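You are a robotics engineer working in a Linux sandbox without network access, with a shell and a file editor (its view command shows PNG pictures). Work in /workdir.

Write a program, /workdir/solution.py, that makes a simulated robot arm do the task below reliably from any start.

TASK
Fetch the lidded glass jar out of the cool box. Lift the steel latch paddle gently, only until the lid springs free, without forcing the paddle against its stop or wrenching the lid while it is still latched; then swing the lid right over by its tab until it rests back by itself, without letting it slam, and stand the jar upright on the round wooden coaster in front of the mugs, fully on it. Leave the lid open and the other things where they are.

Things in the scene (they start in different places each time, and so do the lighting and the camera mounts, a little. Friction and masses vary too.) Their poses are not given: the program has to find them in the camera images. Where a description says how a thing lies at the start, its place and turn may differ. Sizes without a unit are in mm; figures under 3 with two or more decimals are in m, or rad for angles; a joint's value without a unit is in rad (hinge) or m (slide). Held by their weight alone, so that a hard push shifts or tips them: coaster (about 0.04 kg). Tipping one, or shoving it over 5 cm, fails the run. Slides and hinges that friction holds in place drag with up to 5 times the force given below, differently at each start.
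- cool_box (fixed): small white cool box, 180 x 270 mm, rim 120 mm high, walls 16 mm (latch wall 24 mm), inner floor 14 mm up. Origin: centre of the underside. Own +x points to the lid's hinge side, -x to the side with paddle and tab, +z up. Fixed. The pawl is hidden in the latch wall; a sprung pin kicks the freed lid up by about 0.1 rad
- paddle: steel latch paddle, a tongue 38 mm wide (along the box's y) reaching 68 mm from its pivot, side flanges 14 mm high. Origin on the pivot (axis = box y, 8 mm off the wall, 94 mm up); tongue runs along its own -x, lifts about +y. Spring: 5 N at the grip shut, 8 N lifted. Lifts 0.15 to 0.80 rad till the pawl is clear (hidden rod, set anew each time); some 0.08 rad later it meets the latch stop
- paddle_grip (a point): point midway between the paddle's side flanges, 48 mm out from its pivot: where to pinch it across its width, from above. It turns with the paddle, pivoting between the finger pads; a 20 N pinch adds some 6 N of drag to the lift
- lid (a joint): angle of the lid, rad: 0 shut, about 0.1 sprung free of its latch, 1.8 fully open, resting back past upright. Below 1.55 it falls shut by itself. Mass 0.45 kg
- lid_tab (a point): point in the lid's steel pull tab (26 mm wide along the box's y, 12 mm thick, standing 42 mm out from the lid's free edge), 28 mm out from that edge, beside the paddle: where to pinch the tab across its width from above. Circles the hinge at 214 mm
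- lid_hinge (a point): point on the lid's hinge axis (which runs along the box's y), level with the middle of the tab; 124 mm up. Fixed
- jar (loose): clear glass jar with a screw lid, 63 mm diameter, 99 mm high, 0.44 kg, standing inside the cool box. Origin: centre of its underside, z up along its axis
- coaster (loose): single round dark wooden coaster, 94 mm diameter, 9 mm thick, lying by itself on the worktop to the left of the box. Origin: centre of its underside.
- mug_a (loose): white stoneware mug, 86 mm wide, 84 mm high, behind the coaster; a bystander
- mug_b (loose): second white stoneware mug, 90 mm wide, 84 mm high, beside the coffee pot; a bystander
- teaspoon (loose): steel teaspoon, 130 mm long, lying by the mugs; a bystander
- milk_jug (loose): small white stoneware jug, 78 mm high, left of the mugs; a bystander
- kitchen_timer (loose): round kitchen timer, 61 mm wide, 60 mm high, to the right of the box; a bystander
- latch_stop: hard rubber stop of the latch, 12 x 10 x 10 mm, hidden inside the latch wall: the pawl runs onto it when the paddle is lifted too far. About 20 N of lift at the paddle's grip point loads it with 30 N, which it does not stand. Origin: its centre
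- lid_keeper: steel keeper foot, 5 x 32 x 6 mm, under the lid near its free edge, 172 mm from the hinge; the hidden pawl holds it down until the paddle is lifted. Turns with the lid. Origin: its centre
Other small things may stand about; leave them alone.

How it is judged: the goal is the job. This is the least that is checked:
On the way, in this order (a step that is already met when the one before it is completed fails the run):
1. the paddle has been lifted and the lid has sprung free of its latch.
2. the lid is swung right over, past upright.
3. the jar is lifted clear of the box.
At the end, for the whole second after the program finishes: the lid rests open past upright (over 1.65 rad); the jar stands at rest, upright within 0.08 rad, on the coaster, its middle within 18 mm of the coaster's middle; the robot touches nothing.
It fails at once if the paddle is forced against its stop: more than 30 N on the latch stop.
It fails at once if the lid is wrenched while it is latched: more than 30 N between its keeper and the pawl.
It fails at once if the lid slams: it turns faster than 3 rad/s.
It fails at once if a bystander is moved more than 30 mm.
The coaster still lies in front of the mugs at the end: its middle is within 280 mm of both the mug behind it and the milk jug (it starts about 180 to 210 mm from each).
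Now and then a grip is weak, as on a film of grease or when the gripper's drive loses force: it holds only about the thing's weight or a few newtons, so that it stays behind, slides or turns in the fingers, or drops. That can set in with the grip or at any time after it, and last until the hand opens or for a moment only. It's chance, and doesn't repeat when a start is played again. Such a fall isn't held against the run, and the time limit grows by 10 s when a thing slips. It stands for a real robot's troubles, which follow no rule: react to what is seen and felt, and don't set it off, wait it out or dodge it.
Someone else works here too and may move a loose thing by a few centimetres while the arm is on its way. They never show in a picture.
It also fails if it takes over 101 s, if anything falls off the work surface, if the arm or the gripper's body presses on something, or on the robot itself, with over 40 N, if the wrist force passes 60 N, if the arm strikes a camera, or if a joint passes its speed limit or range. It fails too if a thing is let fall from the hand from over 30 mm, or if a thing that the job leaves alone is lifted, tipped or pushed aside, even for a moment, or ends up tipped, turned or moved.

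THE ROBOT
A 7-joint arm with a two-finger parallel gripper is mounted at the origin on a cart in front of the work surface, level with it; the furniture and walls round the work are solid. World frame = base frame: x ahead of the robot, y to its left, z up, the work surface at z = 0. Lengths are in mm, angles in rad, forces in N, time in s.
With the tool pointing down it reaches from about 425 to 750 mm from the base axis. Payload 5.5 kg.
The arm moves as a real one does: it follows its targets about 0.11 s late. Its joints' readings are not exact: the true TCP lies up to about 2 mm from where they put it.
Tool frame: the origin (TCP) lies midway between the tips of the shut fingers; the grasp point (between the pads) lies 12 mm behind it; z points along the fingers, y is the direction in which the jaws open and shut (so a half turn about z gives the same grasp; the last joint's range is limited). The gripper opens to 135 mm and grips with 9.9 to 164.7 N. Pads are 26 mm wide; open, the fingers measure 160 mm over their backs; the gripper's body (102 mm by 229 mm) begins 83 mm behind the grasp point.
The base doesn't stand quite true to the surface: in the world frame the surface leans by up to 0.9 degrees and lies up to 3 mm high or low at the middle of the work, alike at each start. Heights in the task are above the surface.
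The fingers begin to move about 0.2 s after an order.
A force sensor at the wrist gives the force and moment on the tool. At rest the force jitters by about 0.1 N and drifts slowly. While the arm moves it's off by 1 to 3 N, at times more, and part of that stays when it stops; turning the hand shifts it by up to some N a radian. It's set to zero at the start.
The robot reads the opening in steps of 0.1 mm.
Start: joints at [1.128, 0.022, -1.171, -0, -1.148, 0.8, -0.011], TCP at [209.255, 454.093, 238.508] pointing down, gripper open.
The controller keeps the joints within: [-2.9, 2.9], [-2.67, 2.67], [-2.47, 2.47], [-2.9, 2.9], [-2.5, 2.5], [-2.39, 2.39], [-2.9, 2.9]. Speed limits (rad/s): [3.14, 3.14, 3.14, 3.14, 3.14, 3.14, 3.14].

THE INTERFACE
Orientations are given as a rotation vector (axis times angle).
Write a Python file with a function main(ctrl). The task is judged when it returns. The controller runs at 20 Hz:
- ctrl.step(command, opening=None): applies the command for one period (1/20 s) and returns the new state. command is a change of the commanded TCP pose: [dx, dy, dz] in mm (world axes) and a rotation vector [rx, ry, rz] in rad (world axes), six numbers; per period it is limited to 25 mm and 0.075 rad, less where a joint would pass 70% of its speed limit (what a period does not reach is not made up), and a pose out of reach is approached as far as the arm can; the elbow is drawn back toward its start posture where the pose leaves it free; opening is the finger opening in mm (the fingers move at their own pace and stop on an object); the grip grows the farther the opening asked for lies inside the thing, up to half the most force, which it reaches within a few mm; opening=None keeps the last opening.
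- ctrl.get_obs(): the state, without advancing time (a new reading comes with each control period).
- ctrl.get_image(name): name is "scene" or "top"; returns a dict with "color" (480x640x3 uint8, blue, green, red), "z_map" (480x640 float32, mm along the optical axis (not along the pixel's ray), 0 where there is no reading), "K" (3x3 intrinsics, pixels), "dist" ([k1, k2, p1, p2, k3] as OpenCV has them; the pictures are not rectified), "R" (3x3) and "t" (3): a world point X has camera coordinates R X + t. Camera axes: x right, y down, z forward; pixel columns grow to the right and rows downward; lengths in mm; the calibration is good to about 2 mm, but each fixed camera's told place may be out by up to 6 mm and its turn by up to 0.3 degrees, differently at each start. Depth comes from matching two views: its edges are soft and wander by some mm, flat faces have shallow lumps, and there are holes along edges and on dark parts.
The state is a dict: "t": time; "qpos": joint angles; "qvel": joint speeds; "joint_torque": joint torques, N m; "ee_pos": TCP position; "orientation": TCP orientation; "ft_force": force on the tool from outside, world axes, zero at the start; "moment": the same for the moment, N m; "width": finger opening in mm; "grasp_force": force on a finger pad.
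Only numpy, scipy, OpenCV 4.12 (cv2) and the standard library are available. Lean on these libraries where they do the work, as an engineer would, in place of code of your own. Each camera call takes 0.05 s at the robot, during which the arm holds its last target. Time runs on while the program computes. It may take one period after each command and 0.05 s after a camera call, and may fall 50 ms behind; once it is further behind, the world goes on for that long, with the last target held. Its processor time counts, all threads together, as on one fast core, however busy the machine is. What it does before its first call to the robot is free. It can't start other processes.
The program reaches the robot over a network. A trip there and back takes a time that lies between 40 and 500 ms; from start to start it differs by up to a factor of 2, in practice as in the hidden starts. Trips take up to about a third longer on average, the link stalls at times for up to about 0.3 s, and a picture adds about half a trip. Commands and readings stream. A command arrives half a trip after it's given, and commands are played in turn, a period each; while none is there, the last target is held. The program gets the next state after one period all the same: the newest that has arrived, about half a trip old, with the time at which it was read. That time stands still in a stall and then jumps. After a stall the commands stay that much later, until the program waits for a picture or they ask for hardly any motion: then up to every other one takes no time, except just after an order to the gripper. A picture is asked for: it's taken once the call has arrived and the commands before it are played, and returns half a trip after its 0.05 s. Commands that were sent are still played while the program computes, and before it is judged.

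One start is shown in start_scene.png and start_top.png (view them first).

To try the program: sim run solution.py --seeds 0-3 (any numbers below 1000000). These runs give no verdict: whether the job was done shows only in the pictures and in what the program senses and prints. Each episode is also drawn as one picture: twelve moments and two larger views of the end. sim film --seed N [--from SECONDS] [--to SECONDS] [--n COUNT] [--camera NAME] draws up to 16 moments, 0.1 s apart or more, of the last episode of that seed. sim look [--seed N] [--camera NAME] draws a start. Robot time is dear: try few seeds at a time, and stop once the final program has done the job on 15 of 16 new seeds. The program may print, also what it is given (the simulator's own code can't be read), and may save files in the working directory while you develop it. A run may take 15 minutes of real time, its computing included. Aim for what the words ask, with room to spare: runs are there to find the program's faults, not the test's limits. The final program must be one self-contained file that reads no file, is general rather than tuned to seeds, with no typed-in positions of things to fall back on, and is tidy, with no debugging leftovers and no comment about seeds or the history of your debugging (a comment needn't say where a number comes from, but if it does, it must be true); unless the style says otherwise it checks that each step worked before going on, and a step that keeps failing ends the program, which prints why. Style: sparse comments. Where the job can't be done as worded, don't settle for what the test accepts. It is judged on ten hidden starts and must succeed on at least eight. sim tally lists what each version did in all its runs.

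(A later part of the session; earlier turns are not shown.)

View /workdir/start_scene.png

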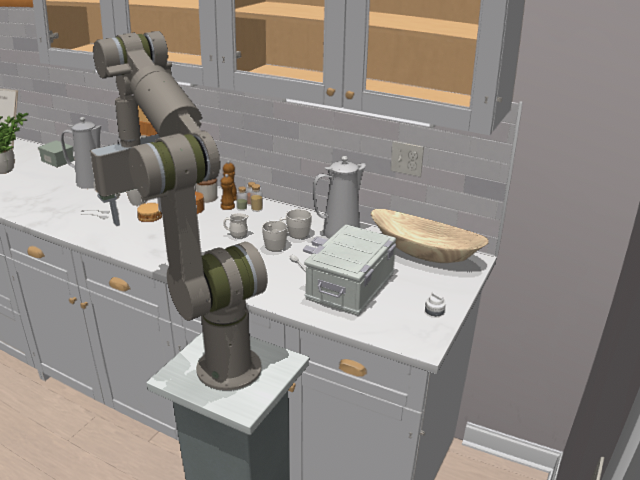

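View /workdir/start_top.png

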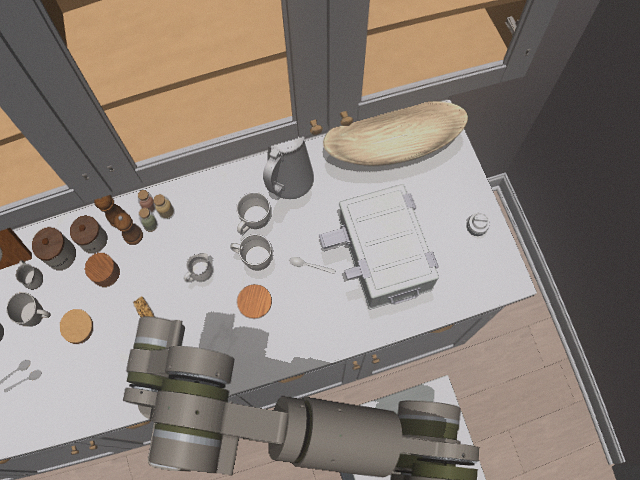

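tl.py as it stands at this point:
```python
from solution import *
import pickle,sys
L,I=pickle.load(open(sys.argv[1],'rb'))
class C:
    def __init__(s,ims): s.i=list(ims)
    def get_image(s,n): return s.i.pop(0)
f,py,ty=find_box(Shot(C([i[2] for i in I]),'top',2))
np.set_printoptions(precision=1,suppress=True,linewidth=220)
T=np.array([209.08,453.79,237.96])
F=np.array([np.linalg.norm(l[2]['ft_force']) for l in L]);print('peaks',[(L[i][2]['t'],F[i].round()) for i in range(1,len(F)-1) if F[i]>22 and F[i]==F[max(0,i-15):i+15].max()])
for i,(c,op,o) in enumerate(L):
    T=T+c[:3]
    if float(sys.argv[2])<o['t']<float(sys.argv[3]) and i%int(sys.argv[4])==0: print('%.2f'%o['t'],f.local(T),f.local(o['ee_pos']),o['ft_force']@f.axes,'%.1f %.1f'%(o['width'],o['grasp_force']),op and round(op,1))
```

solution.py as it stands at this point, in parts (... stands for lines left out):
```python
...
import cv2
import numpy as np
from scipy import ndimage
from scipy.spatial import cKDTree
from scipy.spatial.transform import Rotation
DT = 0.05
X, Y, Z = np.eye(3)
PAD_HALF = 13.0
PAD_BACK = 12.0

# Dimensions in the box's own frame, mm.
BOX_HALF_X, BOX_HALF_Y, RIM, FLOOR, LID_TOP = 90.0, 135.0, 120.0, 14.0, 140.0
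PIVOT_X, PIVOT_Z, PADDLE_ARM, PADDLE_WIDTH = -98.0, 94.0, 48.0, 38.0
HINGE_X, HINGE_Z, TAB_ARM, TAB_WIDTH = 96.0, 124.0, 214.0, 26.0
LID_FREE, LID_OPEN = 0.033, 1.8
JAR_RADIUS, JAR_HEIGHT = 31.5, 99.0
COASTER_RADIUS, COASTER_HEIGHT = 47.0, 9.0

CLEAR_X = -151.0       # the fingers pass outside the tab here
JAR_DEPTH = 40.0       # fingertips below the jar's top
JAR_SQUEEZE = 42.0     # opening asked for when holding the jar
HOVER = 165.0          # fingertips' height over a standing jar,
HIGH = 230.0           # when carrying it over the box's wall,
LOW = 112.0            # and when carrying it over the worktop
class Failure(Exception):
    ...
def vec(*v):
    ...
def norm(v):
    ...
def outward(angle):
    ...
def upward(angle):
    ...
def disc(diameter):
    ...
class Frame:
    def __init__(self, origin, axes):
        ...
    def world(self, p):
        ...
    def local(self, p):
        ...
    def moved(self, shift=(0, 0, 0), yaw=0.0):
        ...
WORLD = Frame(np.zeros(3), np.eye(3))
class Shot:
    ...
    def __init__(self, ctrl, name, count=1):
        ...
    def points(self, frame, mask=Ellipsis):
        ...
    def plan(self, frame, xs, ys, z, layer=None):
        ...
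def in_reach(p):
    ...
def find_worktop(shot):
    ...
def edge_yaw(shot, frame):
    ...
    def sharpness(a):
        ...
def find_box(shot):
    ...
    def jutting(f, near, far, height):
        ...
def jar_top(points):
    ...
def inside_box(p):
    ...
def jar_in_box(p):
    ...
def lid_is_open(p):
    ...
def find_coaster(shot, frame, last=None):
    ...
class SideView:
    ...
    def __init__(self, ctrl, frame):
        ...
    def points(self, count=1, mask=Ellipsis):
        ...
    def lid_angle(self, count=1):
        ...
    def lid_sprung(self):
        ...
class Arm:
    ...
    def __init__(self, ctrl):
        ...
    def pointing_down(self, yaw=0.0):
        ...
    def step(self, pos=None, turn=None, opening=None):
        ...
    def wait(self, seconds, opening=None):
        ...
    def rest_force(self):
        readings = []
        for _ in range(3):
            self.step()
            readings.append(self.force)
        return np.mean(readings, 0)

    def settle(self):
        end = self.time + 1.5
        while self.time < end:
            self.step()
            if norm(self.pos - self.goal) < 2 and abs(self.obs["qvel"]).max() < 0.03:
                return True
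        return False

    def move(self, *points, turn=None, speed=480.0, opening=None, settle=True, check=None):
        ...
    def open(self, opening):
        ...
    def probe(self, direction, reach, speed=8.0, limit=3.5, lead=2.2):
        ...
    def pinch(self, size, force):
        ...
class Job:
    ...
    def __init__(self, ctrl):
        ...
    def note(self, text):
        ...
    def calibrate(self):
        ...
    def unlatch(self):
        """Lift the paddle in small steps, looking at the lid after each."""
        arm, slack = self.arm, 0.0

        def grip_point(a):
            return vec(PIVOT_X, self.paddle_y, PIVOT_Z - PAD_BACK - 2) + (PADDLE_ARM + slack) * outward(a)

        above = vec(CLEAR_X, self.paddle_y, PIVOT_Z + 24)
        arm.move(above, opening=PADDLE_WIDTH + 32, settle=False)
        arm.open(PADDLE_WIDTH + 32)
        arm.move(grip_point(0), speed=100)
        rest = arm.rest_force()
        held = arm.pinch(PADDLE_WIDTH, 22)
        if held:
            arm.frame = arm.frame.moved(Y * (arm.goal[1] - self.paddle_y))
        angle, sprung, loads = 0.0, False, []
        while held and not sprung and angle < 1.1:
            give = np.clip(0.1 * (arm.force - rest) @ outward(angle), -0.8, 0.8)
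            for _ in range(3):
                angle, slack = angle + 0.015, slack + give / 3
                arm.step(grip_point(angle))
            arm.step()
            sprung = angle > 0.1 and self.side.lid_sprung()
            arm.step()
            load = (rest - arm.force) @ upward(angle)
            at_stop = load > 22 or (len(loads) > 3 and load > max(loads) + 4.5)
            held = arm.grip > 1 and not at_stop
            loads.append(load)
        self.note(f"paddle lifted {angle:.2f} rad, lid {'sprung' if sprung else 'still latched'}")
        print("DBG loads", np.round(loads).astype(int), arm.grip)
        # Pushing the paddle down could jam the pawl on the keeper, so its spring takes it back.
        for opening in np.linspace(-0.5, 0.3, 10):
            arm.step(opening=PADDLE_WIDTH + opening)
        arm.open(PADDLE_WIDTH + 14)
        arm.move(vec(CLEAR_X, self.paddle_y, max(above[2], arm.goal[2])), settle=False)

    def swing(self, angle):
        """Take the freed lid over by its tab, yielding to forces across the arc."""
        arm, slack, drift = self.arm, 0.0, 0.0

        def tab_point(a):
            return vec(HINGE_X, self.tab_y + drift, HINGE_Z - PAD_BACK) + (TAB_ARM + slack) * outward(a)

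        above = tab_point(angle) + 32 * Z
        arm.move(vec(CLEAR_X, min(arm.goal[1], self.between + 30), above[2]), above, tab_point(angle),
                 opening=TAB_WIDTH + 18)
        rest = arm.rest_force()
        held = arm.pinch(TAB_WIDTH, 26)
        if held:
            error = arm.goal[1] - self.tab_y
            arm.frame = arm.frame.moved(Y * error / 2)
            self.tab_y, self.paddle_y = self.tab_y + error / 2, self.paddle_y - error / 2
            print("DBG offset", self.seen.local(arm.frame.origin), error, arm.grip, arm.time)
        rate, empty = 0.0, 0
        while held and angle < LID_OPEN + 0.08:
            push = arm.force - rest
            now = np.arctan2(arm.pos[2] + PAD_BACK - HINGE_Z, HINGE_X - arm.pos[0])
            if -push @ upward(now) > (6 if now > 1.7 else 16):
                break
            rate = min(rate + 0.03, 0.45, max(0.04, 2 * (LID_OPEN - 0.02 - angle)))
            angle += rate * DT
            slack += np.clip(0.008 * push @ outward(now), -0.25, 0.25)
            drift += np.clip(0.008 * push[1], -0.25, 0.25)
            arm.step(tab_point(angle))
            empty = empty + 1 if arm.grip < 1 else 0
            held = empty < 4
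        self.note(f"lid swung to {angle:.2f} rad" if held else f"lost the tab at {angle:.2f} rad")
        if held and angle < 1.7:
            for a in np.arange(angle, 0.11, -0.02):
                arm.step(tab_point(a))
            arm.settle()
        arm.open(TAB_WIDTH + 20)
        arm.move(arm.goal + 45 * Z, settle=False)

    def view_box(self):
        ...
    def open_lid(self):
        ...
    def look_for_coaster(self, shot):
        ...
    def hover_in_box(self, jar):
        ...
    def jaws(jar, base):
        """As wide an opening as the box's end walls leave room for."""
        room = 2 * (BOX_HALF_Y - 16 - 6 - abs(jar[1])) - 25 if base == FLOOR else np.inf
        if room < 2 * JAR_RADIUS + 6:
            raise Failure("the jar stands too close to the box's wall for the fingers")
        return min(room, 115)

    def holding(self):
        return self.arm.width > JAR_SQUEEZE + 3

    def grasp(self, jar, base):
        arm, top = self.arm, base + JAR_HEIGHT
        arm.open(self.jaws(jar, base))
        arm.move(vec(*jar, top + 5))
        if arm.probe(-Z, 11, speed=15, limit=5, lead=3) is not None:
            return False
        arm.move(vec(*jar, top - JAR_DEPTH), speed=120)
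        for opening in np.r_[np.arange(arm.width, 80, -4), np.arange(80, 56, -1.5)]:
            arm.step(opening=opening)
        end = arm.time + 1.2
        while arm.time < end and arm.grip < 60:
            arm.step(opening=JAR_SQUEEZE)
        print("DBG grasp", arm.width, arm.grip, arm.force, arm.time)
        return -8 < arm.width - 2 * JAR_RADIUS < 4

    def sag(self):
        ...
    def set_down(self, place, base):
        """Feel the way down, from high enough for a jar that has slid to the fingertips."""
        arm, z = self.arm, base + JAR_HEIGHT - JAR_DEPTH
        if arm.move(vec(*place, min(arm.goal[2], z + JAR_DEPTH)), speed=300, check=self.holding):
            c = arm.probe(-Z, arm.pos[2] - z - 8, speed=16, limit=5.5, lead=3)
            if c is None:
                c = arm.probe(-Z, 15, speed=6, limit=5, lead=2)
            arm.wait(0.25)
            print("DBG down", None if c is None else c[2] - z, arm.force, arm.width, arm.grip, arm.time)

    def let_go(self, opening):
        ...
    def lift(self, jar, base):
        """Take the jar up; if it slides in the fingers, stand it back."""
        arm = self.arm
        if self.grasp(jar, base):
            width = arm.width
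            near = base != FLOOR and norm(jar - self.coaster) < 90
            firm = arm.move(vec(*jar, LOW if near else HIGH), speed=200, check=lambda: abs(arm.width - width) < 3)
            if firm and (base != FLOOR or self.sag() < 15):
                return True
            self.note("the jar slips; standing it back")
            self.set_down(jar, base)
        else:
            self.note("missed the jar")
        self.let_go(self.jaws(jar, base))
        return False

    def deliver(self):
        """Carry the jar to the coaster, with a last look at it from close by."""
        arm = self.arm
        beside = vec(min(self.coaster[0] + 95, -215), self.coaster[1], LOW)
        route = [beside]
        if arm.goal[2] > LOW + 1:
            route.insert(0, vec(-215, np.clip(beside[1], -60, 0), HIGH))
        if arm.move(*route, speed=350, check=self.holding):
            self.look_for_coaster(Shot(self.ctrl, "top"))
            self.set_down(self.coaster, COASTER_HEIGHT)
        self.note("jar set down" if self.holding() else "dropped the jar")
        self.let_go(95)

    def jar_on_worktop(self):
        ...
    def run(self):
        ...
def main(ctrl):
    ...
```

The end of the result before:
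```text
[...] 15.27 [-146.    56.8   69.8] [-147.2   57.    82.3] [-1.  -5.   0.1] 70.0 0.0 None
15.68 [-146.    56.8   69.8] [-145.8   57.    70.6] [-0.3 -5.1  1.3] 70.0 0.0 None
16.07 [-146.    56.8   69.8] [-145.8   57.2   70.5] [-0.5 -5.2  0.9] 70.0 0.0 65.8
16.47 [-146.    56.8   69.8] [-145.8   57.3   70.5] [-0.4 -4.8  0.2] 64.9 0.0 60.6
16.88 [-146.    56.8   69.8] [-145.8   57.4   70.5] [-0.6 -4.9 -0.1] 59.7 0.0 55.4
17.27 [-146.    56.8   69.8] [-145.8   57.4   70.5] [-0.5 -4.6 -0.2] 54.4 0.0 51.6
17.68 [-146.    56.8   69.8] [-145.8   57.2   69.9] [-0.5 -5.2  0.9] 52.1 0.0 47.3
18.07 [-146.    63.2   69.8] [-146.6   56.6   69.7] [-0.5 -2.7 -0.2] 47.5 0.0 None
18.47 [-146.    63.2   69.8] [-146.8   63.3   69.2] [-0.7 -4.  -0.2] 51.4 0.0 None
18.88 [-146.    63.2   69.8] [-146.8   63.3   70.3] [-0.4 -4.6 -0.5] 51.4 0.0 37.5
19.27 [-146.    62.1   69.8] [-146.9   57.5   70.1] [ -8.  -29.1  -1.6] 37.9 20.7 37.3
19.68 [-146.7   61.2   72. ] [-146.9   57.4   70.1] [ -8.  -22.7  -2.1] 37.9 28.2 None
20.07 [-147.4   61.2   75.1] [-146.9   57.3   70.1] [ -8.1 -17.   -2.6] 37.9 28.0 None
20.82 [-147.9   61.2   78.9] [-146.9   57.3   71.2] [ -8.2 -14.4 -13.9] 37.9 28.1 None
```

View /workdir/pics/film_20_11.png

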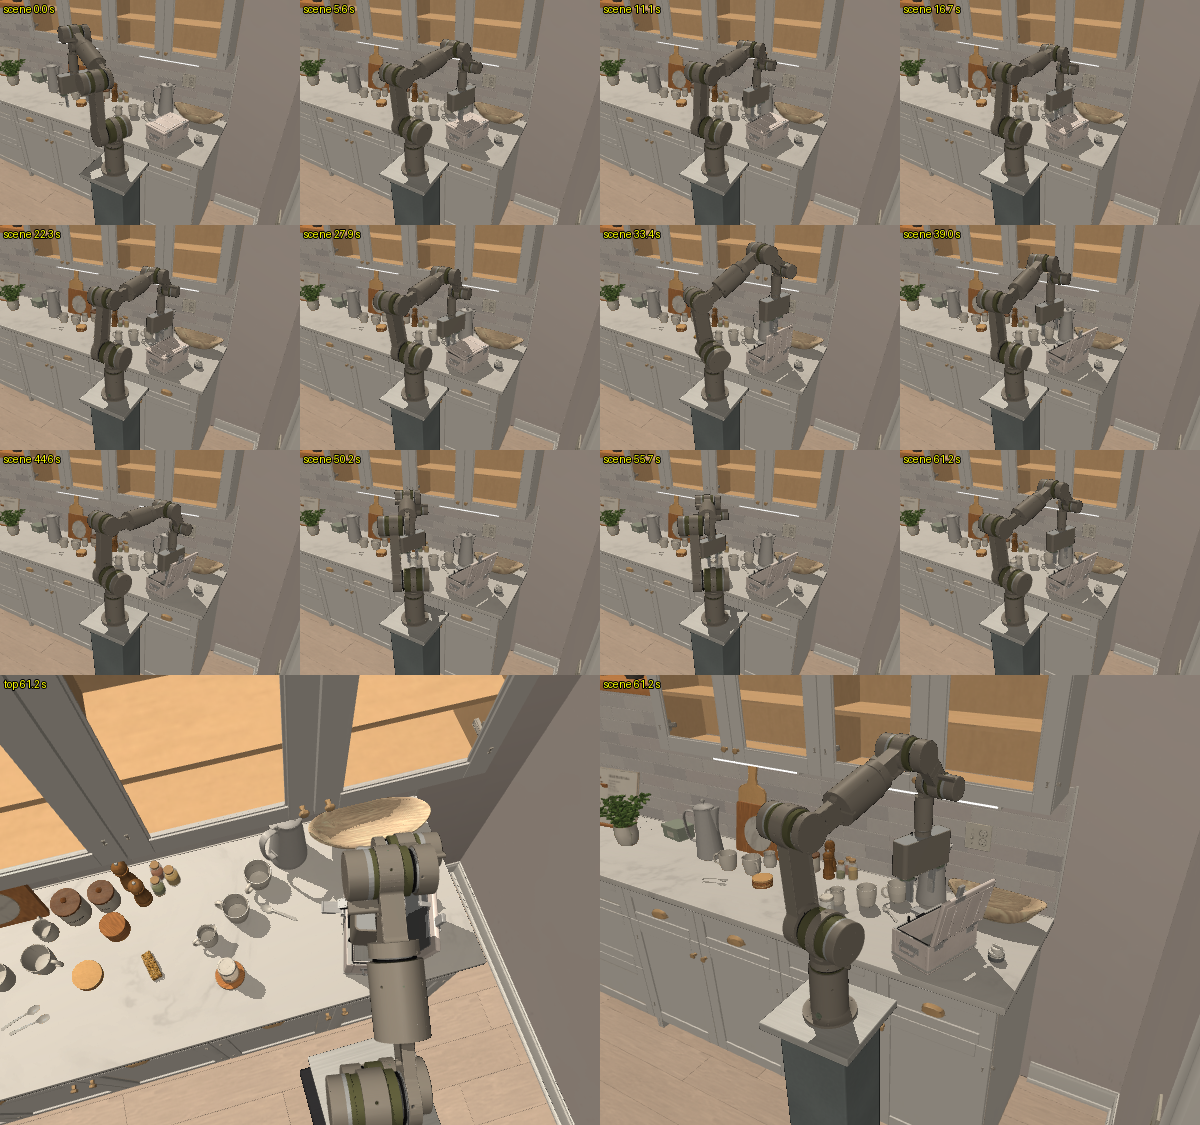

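```bash
cd /workdir; python3 tl.py d/r918435503.pk 5.5 15.5 4;python3 tl.py d/r918435503.pk 22.8 26.2 2; cat > sw.py <<'E'
from solution import *
import pickle,glob
from scipy.optimize import least_squares
np.set_printoptions(precision=1,suppress=True,linewidth=200)
class C:
    def __init__(s,ims): s.i=list(ims)
    def get_image(s,n): return s.i.pop(0)
for fn in sorted(glob.glob('d/r*')+glob.glob('old/r*')):
    L,I=pickle.load(open(fn,'rb'))
    f,_,_=find_box(Shot(C([i[2] for i in I]),'top',2))
    O=[l[2] for l in L]
    tz=next(f.local(o['ee_pos']) for o in O if o['width']<1 and o['grasp_force']>1.5)
    tx=next(f.local(o['ee_pos']) for o in O if o['width']<1 and o['grasp_force']>1.5 and f.local(o['ee_pos'])[0]<-85)
    S=[o for o in O if 25<o['width']<26.5 and o['grasp_force']>12]
    P=np.array([f.local(o['ee_pos']) for o in S])-[tx[0]+104,0,tz[2]-140-12];F=np.array([o['ft_force']@f.axes for o in S])
    r=least_squares(lambda c:np.hypot(P[:,0]-c[0],P[:,2]-c[1])-c[2],[96,124,214])
    a=np.arctan2(P[:,2]-r.x[1],r.x[0]-P[:,0])
    rad=-F[:,0]*np.cos(a)+F[:,2]*np.sin(a)
    print(fn,'start',P[0],'end',P[-1],'circle',r.x,'a %.3f %.3f'%(a[0],a[-1]),'rad',rad.min().round(),rad.max().round(),'grip',round(S[30]['grasp_force']),'dx',round(tx[0]+104,1),'yaw',np.degrees(np.arctan2(f.axes[1,0],f.axes[0,0])).round())
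E
python3 sw.py
```

```text
peaks [(6.0417, np.float64(31.0)), (25.6, np.float64(52.0)), (30.15, np.float64(24.0)), (31.95, np.float64(40.0))]
5.55 [-65.   -3.3 141.4] [-65.3  -3.2 143.8] [0.  0.2 0.2] 0.4 0.0 None
5.75 [-65.   -3.3 139.8] [-65.4  -3.2 142.4] [-0.8 -0.1  3.8] 0.4 1.7 None
5.95 [-65.   -3.3 145.6] [-65.4  -3.2 142. ] [-1.5 -4.6 28.3] 0.4 14.0 None
6.15 [-71.   -3.3 149.5] [-65.4  -3.1 142.2] [-0.8 -8.7 12.1] 0.4 5.6 None
6.35 [-100.5   -3.3  149.9] [-67.3  -1.2 147. ] [ 2.6  0.2 -0.1] 0.4 0.0 None
6.55 [-120.9   -3.3  150.2] [-92.9  -3.8 149.3] [-0.3 -0.6  0.2] 0.4 0.0 None
6.75 [-121.    -3.3  136.1] [-118.1   -3.5  150. ] [-1.6  0.   0.9] 0.4 0.0 None
6.95 [-121.    -3.3  126.2] [-120.4   -3.7  144.2] [-0.1  0.5  1. ] 0.4 0.0 None
7.15 [-121.    -3.3  126.2] [-120.6   -3.3  128.6] [-0.   0.2 -0.2] 0.4 0.0 None
7.35 [-121.    -3.3  126.2] [-120.7   -3.2  127.1] [0.  0.2 0.2] 0.4 0.0 None
7.55 [-119.4   -3.3  126.2] [-120.7   -3.1  126.7] [0.3 0.1 0.5] 0.4 0.0 None
7.75 [-118.7   -3.3  126.2] [-120.6   -3.4  126.2] [0.3 0.4 0.5] 0.4 0.0 None
7.95 [-118.5   -3.3  126.2] [-120.5   -3.6  125.9] [-0.3  0.2  0. ] 0.4 0.0 None
8.14 [-117.6   -3.3  126.2] [-119.3   -3.4  125.7] [ 0.1  0.9 -0. ] 0.4 0.0 None
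8.35 [-116.5   -3.3  126.2] [-117.9   -3.3  125.5] [ 0.4  0.7 -0. ] 0.4 0.0 None
8.55 [-114.9   -3.3  126.2] [-116.4   -3.2  125.6] [0.3 0.4 0. ] 0.4 0.0 None
8.74 [-113.6   -3.3  126.2] [-115.1   -2.8  126.5] [ 0.  -0.1 -0. ] 0.4 0.0 None
8.95 [-112.2   -3.3  126.2] [-113.8   -2.   126.8] [0.3 0.2 0.3] 0.4 0.0 None
9.15 [-110.9   -3.3  126.2] [-112.4   -1.9  126.9] [0.5 0.4 0.2] 0.4 0.0 None
9.35 [-109.5   -3.3  126.2] [-111.    -2.6  126.8] [0.1 0.4 0.2] 0.4 0.0 None
9.55 [-108.9   -3.3  126.2] [-110.4   -3.1  126.7] [-0.1  0.1  0.1] 0.4 0.0 None
9.75 [-107.8   -3.3  126.2] [-109.5   -3.2  126.7] [-0.4 -0.1  0.5] 0.4 0.0 None
9.95 [-109.4   -3.3  126.2] [-109.1   -3.2  126.8] [-4.8  0.8 -0.3] 0.4 2.4 None
10.15 [-125.8   -3.3  126.2] [-109.    -3.3  126.8] [-6.3  1.3 -0.4] 0.4 3.1 None
10.35 [-151.2   -3.3  126.2] [-119.4   -5.5  126.5] [ 1.   0.3 -0.3] 0.4 0.0 None
10.55 [-156.     1.8  125.7] [-147.2   -2.8  126.6] [-1.   1.  -0.2] 0.4 0.0 70.0
10.75 [-156.    29.8  122.8] [-157.5   -0.8  126.3] [ 0.9 -0.7  0.2] 0.4 0.0 70.0
10.95 [-156.    53.6  120.3] [-160.3   22.8  124.1] [0.2 0.7 0.2] 24.0 0.0 70.0
11.15 [-156.    55.   120.2] [-160.5   49.2  121.1] [-0.5  1.1 -0.4] 63.4 0.0 70.0
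11.35 [-155.3   55.   114.2] [-158.7   54.2  120.6] [-0.   0.7  0.3] 69.9 0.0 None
11.55 [-152.9   55.    96.5] [-157.3   55.   120.3] [-0.1  1.1  1.7] 70.0 0.0 None
11.75 [-151.1   55.    82.9] [-153.8   55.2  102.8] [-0.   1.3  0.3] 70.0 0.0 None
11.95 [-151.    55.    82.2] [-151.6   54.8   85.9] [-0.2  0.4 -0.3] 70.0 0.0 None
12.15 [-151.    55.    82.2] [-151.3   55.    82.9] [-0.1  0.5  0.5] 70.0 0.0 None
12.35 [-151.    55.    82.2] [-151.4   55.2   82.8] [-0.   0.6  0.6] 70.0 0.0 None
12.55 [-151.    55.    82.2] [-151.4   55.3   82.8] [-0.2  0.5  0.5] 70.0 0.0 67.2
12.75 [-151.    55.    82.2] [-151.4   55.3   82.8] [0.  0.5 0.3] 69.5 0.0 64.9
12.95 [-151.    55.    82.2] [-151.4   55.4   82.8] [-0.   0.5  0.2] 66.7 0.0 62.4
13.15 [-151.    55.    82.2] [-151.4   55.5   82.8] [-0.1  0.6  0.4] 64.5 0.0 59.9
13.35 [-151.    55.    82.2] [-151.4   55.5   82.8] [-0.1  0.4  0.1] 61.9 0.0 57.6
13.55 [-151.    55.    82.2] [-151.5   56.    82.8] [ 2.8  4.  -1.5] 59.7 2.1 55.1
13.75 [-151.    64.7   82.2] [-151.6   57.2   82.7] [ 3.4 10.2 -1.9] 57.3 5.0 60.2
13.95 [-151.    65.8   82.2] [-150.8   60.8   78.6] [-0.1  0.5 -0.6] 58.5 0.0 None
14.15 [-151.    65.8   82.2] [-151.    65.1   80.8] [0.2 0.4 0.4] 60.1 0.0 None
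14.35 [-151.    65.8   82.2] [-151.1   65.8   82.1] [-0.4  0.1  0.3] 60.3 0.0 37.5
14.55 [-151.    65.8   82.2] [-151.1   66.    82.5] [0.1 0.3 0.6] 54.7 0.0 37.5
14.75 [-151.    65.9   82.2] [-151.2   66.8   82.8] [ 0.7  5.1 -4. ] 38.1 17.2 37.5
14.95 [-150.9   65.9   84.3] [-151.2   66.8   82.8] [ 0.7  5.  -4.1] 37.9 21.5 None
15.15 [-150.6   65.9   86.5] [-151.2   66.9   83.9] [ -0.1   3.5 -11.5] 37.9 20.9 None
15.35 [-150.4   65.9   87.9] [-151.2   66.9   85.5] [ -1.7   4.6 -12. ] 37.9 20.5 None
peaks [(6.0417, np.float64(31.0)), (25.6, np.float64(52.0)), (30.15, np.float64(24.0)), (31.95, np.float64(40.0))]
23.22 [-140.3   65.9  117.9] [-142.    66.8  114.3] [-12.3   4.   -7.7] 37.9 19.7 37.5
23.32 [-140.3   65.9  117.9] [-142.    66.8  114.3] [-12.1   3.9  -7.6] 37.9 19.7 37.7
23.42 [-140.3   65.9  117.9] [-142.    66.8  114.3] [-12.4   3.9  -7.4] 37.9 19.7 37.9
23.52 [-140.3   65.9  117.9] [-142.1   66.8  114.3] [-12.4   3.9  -7.4] 37.9 19.7 38.0
23.62 [-140.3   65.9  117.9] [-142.    66.8  114.3] [-11.3   3.2  -5.2] 37.9 14.0 38.2
23.72 [-140.3   65.9  117.9] [-142.    66.8  114.3] [-10.4   2.1  -3.3] 38.1 8.4 52.0
23.82 [-140.3   65.9  117.9] [-141.9   66.8  114.3] [-4.8  2.4 -4.7] 38.1 3.8 52.0
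23.92 [-140.3   65.9  117.9] [-141.2   66.7  114.4] [-3.6  4.8 -1.8] 38.2 2.2 52.0
24.02 [-140.3   65.9  117.9] [-140.6   66.3  115.4] [-0.1  0.8  0.3] 39.7 0.0 52.0
24.12 [-140.3   65.9  117.9] [-140.    65.   116.7] [-0.1  0.3  0. ] 50.0 0.0 52.0
24.22 [-144.4   65.9  118.5] [-140.    65.4  117.8] [-0.1  0.3  0.1] 51.8 0.0 None
24.32 [-152.    65.9  119.6] [-140.1   65.5  118.4] [-0.2  0.1  0.5] 51.9 0.0 None
24.41 [-156.    65.9  120.2] [-140.7   65.7  118.8] [ 0.9  0.8 -0.9] 52.1 0.0 None
25.20 [-156.    62.6  124.6] [-156.1   65.8  120.8] [ 0.5  0.6 -0.4] 52.1 0.0 44.0
25.30 [-156.    54.9  135. ] [-156.1   65.8  120.8] [ 0.6  0.6 -0.4] 52.1 0.0 44.0
25.40 [-156.    46.1  146.9] [-156.8   65.4  121.6] [ 0.8  1.9 -2. ] 52.1 0.0 44.0
25.50 [-156.    39.3  156. ] [-156.7   61.1  130.8] [ 20.6  32.1 -21.8] 46.6 16.1 44.0
25.60 [-155.8   37.1  158.3] [-156.3   60.4  143.1] [ 15.   39.1 -31.4] 44.7 18.0 44.0
25.70 [-152.5   29.   158.3] [-155.5   43.8  152.8] [-0.3 -3.2  0.5] 44.1 0.0 44.0
25.80 [-146.3   13.7  158.3] [-155.9   40.2  158.7] [-0.9  2.5  1.4] 44.0 0.0 44.0
25.90 [-138.7   -5.   158.3] [-153.2   30.7  160.4] [0.1 0.4 0.3] 44.0 0.0 44.0
26.00 [-131.3  -23.4  158.3] [-148.6   15.4  160.2] [0.7 0.5 0. ] 44.0 0.0 44.0
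26.10 [-125.4  -37.8  158.3] [-142.5   -2.5  160.4] [-0.9 -0.   0. ] 44.0 0.0 44.0
d/r790842315.pk start [-117.8  -65.   139.8] end [137.4 -62.9 328.3] circle [ 90.6 125.2 208.7] a 0.070 1.797 rad -16.0 9.0 grip 19 dx 1.2 yaw -84.0
d/r794068056.pk start [-117.6  -62.3  140.8] end [132.1 -60.8 327. ] circle [ 89.5 124.3 207.5] a 0.080 1.778 rad -32.0 5.0 grip 24 dx -1.3 yaw -98.0
d/r796569211.pk start [-116.9  -58.8  143.3] end [139.4 -58.4 327.9] circle [ 90.9 125.5 208.3] a 0.086 1.806 rad -13.0 3.0 grip 19 dx -0.1 yaw -90.0
d/r815473912.pk start [-116.9  -54.9  139. ] end [142.3 -53.8 328.9] circle [ 92.6 125.  210. ] a 0.066 1.810 rad -23.0 7.0 grip 28 dx 0.8 yaw -94.0
d/r918435503.pk start [-118.2  -49.2  136.2] end [133.3 -49.  325.3] circle [ 89.6 122.2 208.1] a 0.068 1.783 rad -40.0 4.0 grip 33 dx -5.0 yaw -107.0
d/r924505512.pk start [-117.4  -56.8  139.5] end [130.5 -55.3 325.9] circle [ 88.8 123.7 206.8] a 0.076 1.774 rad -26.0 7.0 grip 24 dx 3.5 yaw -94.0
old/r356664046.pk start [-118.2  -59.8  135.7] end [135.2 -59.8 326.4] circle [ 90.3 122.8 208.8] a 0.062 1.788 rad -23.0 13.0 grip 25 dx -6.3 yaw -86.0
old/r360239805.pk start [-117.2  -49.9  142.5] end [135.3 -47.7 327.5] circle [ 90.7 124.1 208.5] a 0.088 1.787 rad -19.0 9.0 grip 21 dx 0.4 yaw -99.0
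old/r365806460.pk start [-117.6  -64.2  136.8] end [132.7 -62.8 326.2] circle [ 89.5 123.6 207.4] a 0.064 1.781 rad -24.0 2.0 grip 27 dx 1.1 yaw -103.0
old/r368494623.pk start [-118.   -57.4  141.2] end [139.8 -55.7 329.2] circle [ 91.2 125.9 209.2] a 0.073 1.805 rad -31.0 10.0 grip 22 dx -0.6 yaw -94.0
old/r669118489.pk start [-117.7  -57.1  145. ] end [142.3 -55.7 330.9] circle [ 92.8 125.7 211.2] a 0.092 1.808 rad -10.0 5.0 grip 25 dx 6.6 yaw -93.0
old/r82340625.pk start [-124.2  -59.7  136.2] end [135.5 -59.9 330.3] circle [ 87.6 124.  212. ] a 0.058 1.799 rad -26.0 10.0 grip 25 dx -6.3 yaw -86.0
```

```bash
cd /workdir; python3 - <<'E'
s=open('solution.py').read()
def rep(a,b):
    global s
    assert s.count(a)==1,a
    s=s.replace(a,b)
def between(a,b,new):
    global s
    i=s.index(a);j=s.index(b,i);s=s[:i]+new+s[j:]
between('    def probe','        gap = max','''    def probe(self, direction, reach, speed=6.0, limit=3.5, lead=2.0):
        """Creep until touching; the place of contact, or None. The capped lead bounds the force."""
        rest = self.rest_force()
        start, origin, done = self.goal, self.pos, 0.0
        while (gone := (self.pos - origin) @ direction) < reach:
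            if (rest - self.force) @ direction > limit:
                # A true contact presses on or stays; a sensor error goes with neither pad force nor growth.
                contact, pressed, end = self.pos, [], self.time + 0.3
                while self.time < end:
                    pressed.append((rest - self.force) @ direction)
                    self.step(start + direction * gone)
                    if max(pressed) > limit + 3 or 1 < self.grip < 10:
                        return contact
                done, limit = gone, limit + 1
            if done > gone + 10:
                raise Failure("the arm does not follow its commands")
            done = np.clip(gone + lead, done + DT, done + speed * DT)
            self.step(start + direction * done)
        return None

    def pinch(self, size, force):
        """Close softly on a fixed part, centring on it along y. False if it is not there."""
        rest, opening, end = self.force, self.width, self.time + 8
        while abs(push := (self.force - rest)[1]) < 7 and self.grip < 1.5:
            if self.width < size - 4 or self.time > end:
                return False
            if self.grip < 0.1:
                rest = (rest + self.force) / 2
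            opening = max(opening - 0.7, self.width - 5)
            self.step(opening=opening)
''')
rep("# A true contact presses on or stays; a sensor error goes with neither pad force nor growth.","# Unlike a sensor error, a true contact grows or shows on the pads of an empty hand.")
rep("max(pressed) > limit + 3 or 1 < self.grip < 10","max(pressed) > limit + 3 or (self.grip > 1 and not self.holding())")
rep("    def settle(self):",'''    def holding(self):
        return JAR_SQUEEZE + 3 < self.width < 2 * JAR_RADIUS + 8

    def settle(self):''')
rep('''    def holding(self):
        return self.arm.width > JAR_SQUEEZE + 3

''','')
i=s.index('class Job');s=s[:i]+s[i:].replace('self.holding','arm.holding')
rep('''        arm.move(vec(CLEAR_X, self.paddle_y, max(above[2], arm.goal[2])), settle=False)
''','''        over_tip = PIVOT_Z + 14 + PADDLE_LENGTH * np.sin(min(angle, 0.88))
        arm.move(vec(CLEAR_X, self.paddle_y, max(above[2], over_tip)))
''')
rep("PADDLE_ARM, PADDLE_WIDTH = -98.0, 94.0, 48.0, 38.0","PADDLE_ARM, PADDLE_LENGTH, PADDLE_WIDTH = -98.0, 94.0, 48.0, 68.0, 38.0")
rep("HINGE_X, HINGE_Z, TAB_ARM, TAB_WIDTH = 96.0, 124.0, 214.0, 26.0","HINGE_X, HINGE_Z, TAB_WIDTH = 96.0, 124.0, 26.0\nARC_X, ARC_RADIUS = 90.0, 210.0  # the arc of the hand on the tab, as measured")
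rep("vec(HINGE_X, self.tab_y + drift, HINGE_Z - PAD_BACK) + (TAB_ARM + slack)","vec(ARC_X, self.tab_y + drift, HINGE_Z - PAD_BACK) + (ARC_RADIUS + slack)")
rep("HINGE_Z, HINGE_X - arm.pos[0])","HINGE_Z, ARC_X - arm.pos[0])")
rep("arm.pinch(TAB_WIDTH, 26)","arm.pinch(TAB_WIDTH, 22)")
rep("min(arm.goal[2], z + JAR_DEPTH))","min(arm.goal[2], z + JAR_DEPTH + 2))")
rep('''standing it back")
''','''standing it back")
            arm.settle()
''')
rep("limit=5.5, lead=3","limit=5, lead=3")
open('solution.py','w').write(s)
E
cat > inj.py <<'E'
import pickle, time, numpy as np, sys
ns={}
exec(compile(open('/workdir/solution.py').read(),'solution','exec'),ns)
MODE=open('/workdir/mode').read().split()
class Rec:
    def __init__(s,c): s.c=c;s.L=[];s.I=[];s.t=0;s.left=0;s.done=set();s.op=None;s.o=None
    def step(s,cmd,opening=None):
        if opening is not None: s.op=opening
        o=s.o
        if o is not None and not s.left and o['grasp_force']>10:
            w,p=o['width'],o['ee_pos']
            for m,c in (('paddle',37<w<39 and p[2]>92),('tab',25<w<27 and p[2]>260),('box',55<w<64 and p[2]>160),('carry',55<w<64 and p[1]>60 and p[2]>150),('low',55<w<64 and p[1]>100 and p[2]<105)):
                if m in MODE and c and m not in s.done: s.done.add(m);s.left=7;s.w=w+(1.5 if w<50 else 2.5);print('INJECT',m,s.t)
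        if s.left:
            s.left-=1;opening=s.w if s.left else s.op
        o=s.o=s.c.step(cmd,opening);s.L.append((cmd,opening,o));s.t=o['t'];return o
    def get_obs(s): return s.c.get_obs()
    def get_image(s,n):
        i=s.c.get_image(n);s.I.append((s.t,n,i));return i
def main(ctrl):
    r=Rec(ctrl)
    try: ns['main'](r)
    finally:
        f='d/r%d.pk'%(time.time_ns()//1000%10**9);print(f,r.t)
        pickle.dump((r.L,r.I[:6]+r.I[6:][-18:]),open(f,'wb'))
E
mv d/r* old/; echo "paddle tab" > mode; sim run inj.py --seeds 11-12; echo "carry" > mode; sim run inj.py --seeds 13-15; python3 sw.py | grep ^d/
```

```text
seed 11: ran (79.11 s, 0.06 s of it while the program computed)
  peaks (forces smoothed over 0.04 s; joint_speed as a share of its limit): {'wrist_N': 23.86, 'joint_speed': 0.41}
  printed:
    DBG lid 0.029 1
    INJECT paddle 19.9667
     20.9 s  paddle lifted 0.41 rad, lid still latched
    DBG loads [ 5 13 13 13 14 14 14  3  0] 0.15593608407471038
    DBG lid 0.018 1
    DBG lid 0.036 1
    DBG lid 0.074 3
     37.5 s  paddle lifted 0.72 rad, lid sprung
    DBG loads [ 1 11 12 12 13 14 14 14 14 14 14 14 14 14 15 15] 20.21347224712372
    DBG lid 0.077 3
    DBG offset [-5.0428429   8.85434911  2.18998196] -5.777422088115173 24.168701469898224 44.8667
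    INJECT tab 47.0667
     52.3 s  lid swung to 1.86 rad
    DBG coaster [-448.28340243 -145.08554691]
    DBG jar [ 0.66139305 32.11943054] None None
    DBG grasp 60.690999999999995 82.38526737259235 [ 0.08657138 -0.50193422  0.56586418] 62.4417
    DBG sag 258 -12.038167271246039
    DBG coaster [-448.91330201 -145.08554691]
    DBG down 0.21401121060351613 [ 0.03843273  0.03770065 -0.15902593] 60.006 82.34953816111216 74.1333
     74.1 s  jar set down
    DBG coaster [-448.91330201 -145.08554691]
     77.3 s  the jar stands 4 mm from the coaster's middle
    DBG [ 3.40637452 -1.16002804]
    d/r191891780.pk 77.2833
seed 12: ran (80.13 s, 0.09 s of it while the program computed)
  peaks (forces smoothed over 0.04 s; joint_speed as a share of its limit): {'wrist_N': 28.03, 'joint_speed': 0.45}
  printed:
    INJECT paddle 21.5
     22.0 s  paddle lifted 0.32 rad, lid still latched
    DBG loads [ 6 14 14 15 15 16  0] 0.0
    DBG lid 0.020 3
    DBG lid 0.050 1
    DBG lid 0.075 3
     31.0 s  paddle lifted 0.14 rad, lid sprung
    DBG loads [ 0 10 15] 17.72887408733368
    DBG lid 0.070 3
    DBG offset [ 3.4330899   1.31851222 -0.75421343] -6.45263601457458 15.705662369728088 36.925
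    INJECT tab 39.0667
     39.6 s  lost the tab at 1.10 rad
    DBG lid 0.091 3
    DBG lid 0.079 3
    DBG offset [ 3.4330899   1.23917501 -0.75421343] -0.15867441531749904 18.997052907943726 48.6083
     54.4 s  lid swung to 1.80 rad
    DBG coaster [-386.80833806   26.        ]
    DBG jar [  6.09937859 -21.45031929] [  7.47259569 -19.08988571] [  5.84127569 -19.77075005]
    DBG grasp 60.828 72.34036944515537 [ 0.39096883 -0.49197262 -0.07811178] 64.3167
    DBG sag 397 1.716218396597526
    DBG coaster [-386.80833806   26.        ]
    DBG down -1.2753952102991235 [ 2.03006355 -2.24253292 11.38479914] 60.690999999999995 82.3564611794427 75.3667
     75.4 s  jar set down
    DBG coaster [-386.80833806   26.        ]
     78.3 s  the jar stands 4 mm from the coaster's middle
    DBG [3.72224797 1.28629303]
    d/r171814972.pk 78.2667
seed 11 drawn, picture: /workdir/pics/film_22_11.png
seed 12 drawn, picture: /workdir/pics/film_22_12.png
2 run
seed 13: ran (51.83 s, 0.05 s of it while the program computed)
  peaks (forces smoothed over 0.04 s; joint_speed as a share of its limit): {'wrist_N': 18.99, 'joint_speed': 0.42}; upsets: ['coaster was moved 32 mm at 1.9 s']
  printed:
    DBG lid 0.039 1
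    DBG lid 0.075 3
     20.5 s  paddle lifted 0.27 rad, lid sprung
    DBG loads [-1 14 15 14 13 13] 22.433942556381226
    DBG lid 0.073 3
    DBG offset [-0.23864908 -0.40266102 -8.41846058] 0.8117860293827022 19.58959311246872 27.2917
     33.2 s  lid swung to 1.81 rad
    DBG coaster [-329.49674073  -82.91414936]
    DBG jar [-5.4113555  36.67476273] None None
    DBG grasp 60.142999999999994 82.32455512810702 [ 0.20855487 -0.17436248 -0.63400972] 42.85
    DBG sag 334 -3.504835559517403
    INJECT carry 45.3167
     46.1 s  dropped the jar
    DBG coaster [-329.49674073  -82.91414936]
    Stopped: no standing jar in view
    d/r285769029.pk 50.1667
seed 14: stopped at 26.72 s: the arm or the gripper's body pressed on something with over 40 N (arm wrist2 on wall_unit_2_c17) (26.72 s, 0.08 s of it while the program computed)
  peaks (forces smoothed over 0.04 s; joint_speed as a share of its limit): {'wrist_N': 18.02, 'joint_speed': 0.45}
  printed:
    DBG lid 0.029 1
    DBG lid 0.072 3
     25.3 s  paddle lifted 0.72 rad, lid sprung
    DBG loads [13 13 13 13 15 15 15 16 15 16 17 16 16 16 17 16] 20.50090402364731
    d/r247945708.pk 26.6333
seed 15: ran (55.83 s, 0.05 s of it while the program computed)
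  peaks (forces smoothed over 0.04 s; joint_speed as a share of its limit): {'wrist_N': 31.56, 'joint_speed': 0.42}
  printed:
    DBG lid 0.047 1
    DBG lid 0.084 3
     24.6 s  paddle lifted 0.63 rad, lid sprung
    DBG loads [ 9 13 14 14 15 16 16 16 16 16 16 16 16 17] 23.505335748195648
    DBG lid 0.082 3
    DBG offset [ 3.13516301  2.85333411 -2.75239408] -3.947489480537648 24.20570433139801 31.675
     37.5 s  lid swung to 1.80 rad
    DBG coaster [-318.          -87.90244351]
    DBG jar [ 13.4318819  -32.65800476] None None
    DBG grasp 60.142999999999994 82.35024081979645 [-0.54944951 -1.66949475  0.64703177] 47.2083
    DBG sag 389 -4.837240975662212
    INJECT carry 49.55
     50.3 s  dropped the jar
    DBG coaster [-304.          -73.90244351]
    Stopped: no standing jar in view
    d/r306530612.pk 54.1167
seed 13 drawn, picture: /workdir/pics/film_25_13.png
seed 14 drawn, picture: /workdir/pics/film_25_14.png
seed 15 drawn, picture: /workdir/pics/film_25_15.png
3 run
d/r171814972.pk start [-120.   -56.3  139.3] end [133.1 -53.6 326.3] circle [ 86.9 124.3 207.4] a 0.072 1.795 rad -28.0 9.0 grip 20 dx 3.4 yaw -98.0
d/r191891780.pk start [-120.3  -49.3  140.4] end [148.6 -49.1 330.3] circle [ 94.7 121.2 215.8] a 0.089 1.823 rad -17.0 13.0 grip 24 dx -5.0 yaw -107.0
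Traceback (most recent call last):
  File "/workdir/sw.py", line 15, in <module>
    P=np.array([f.local(o['ee_pos']) for o in S])-[tx[0]+104,0,tz[2]-140-12];F=np.array([o['ft_force']@f.axes for o in S])
      ~~~~~~~~~~~~~~~~~~~~~~~~~~~~~~~~~~~~~~~~~~~^~~~~~~~~~~~~~~~~~~~~~~~~~~
ValueError: operands could not be broadcast together with shapes (0,) (3,)
```

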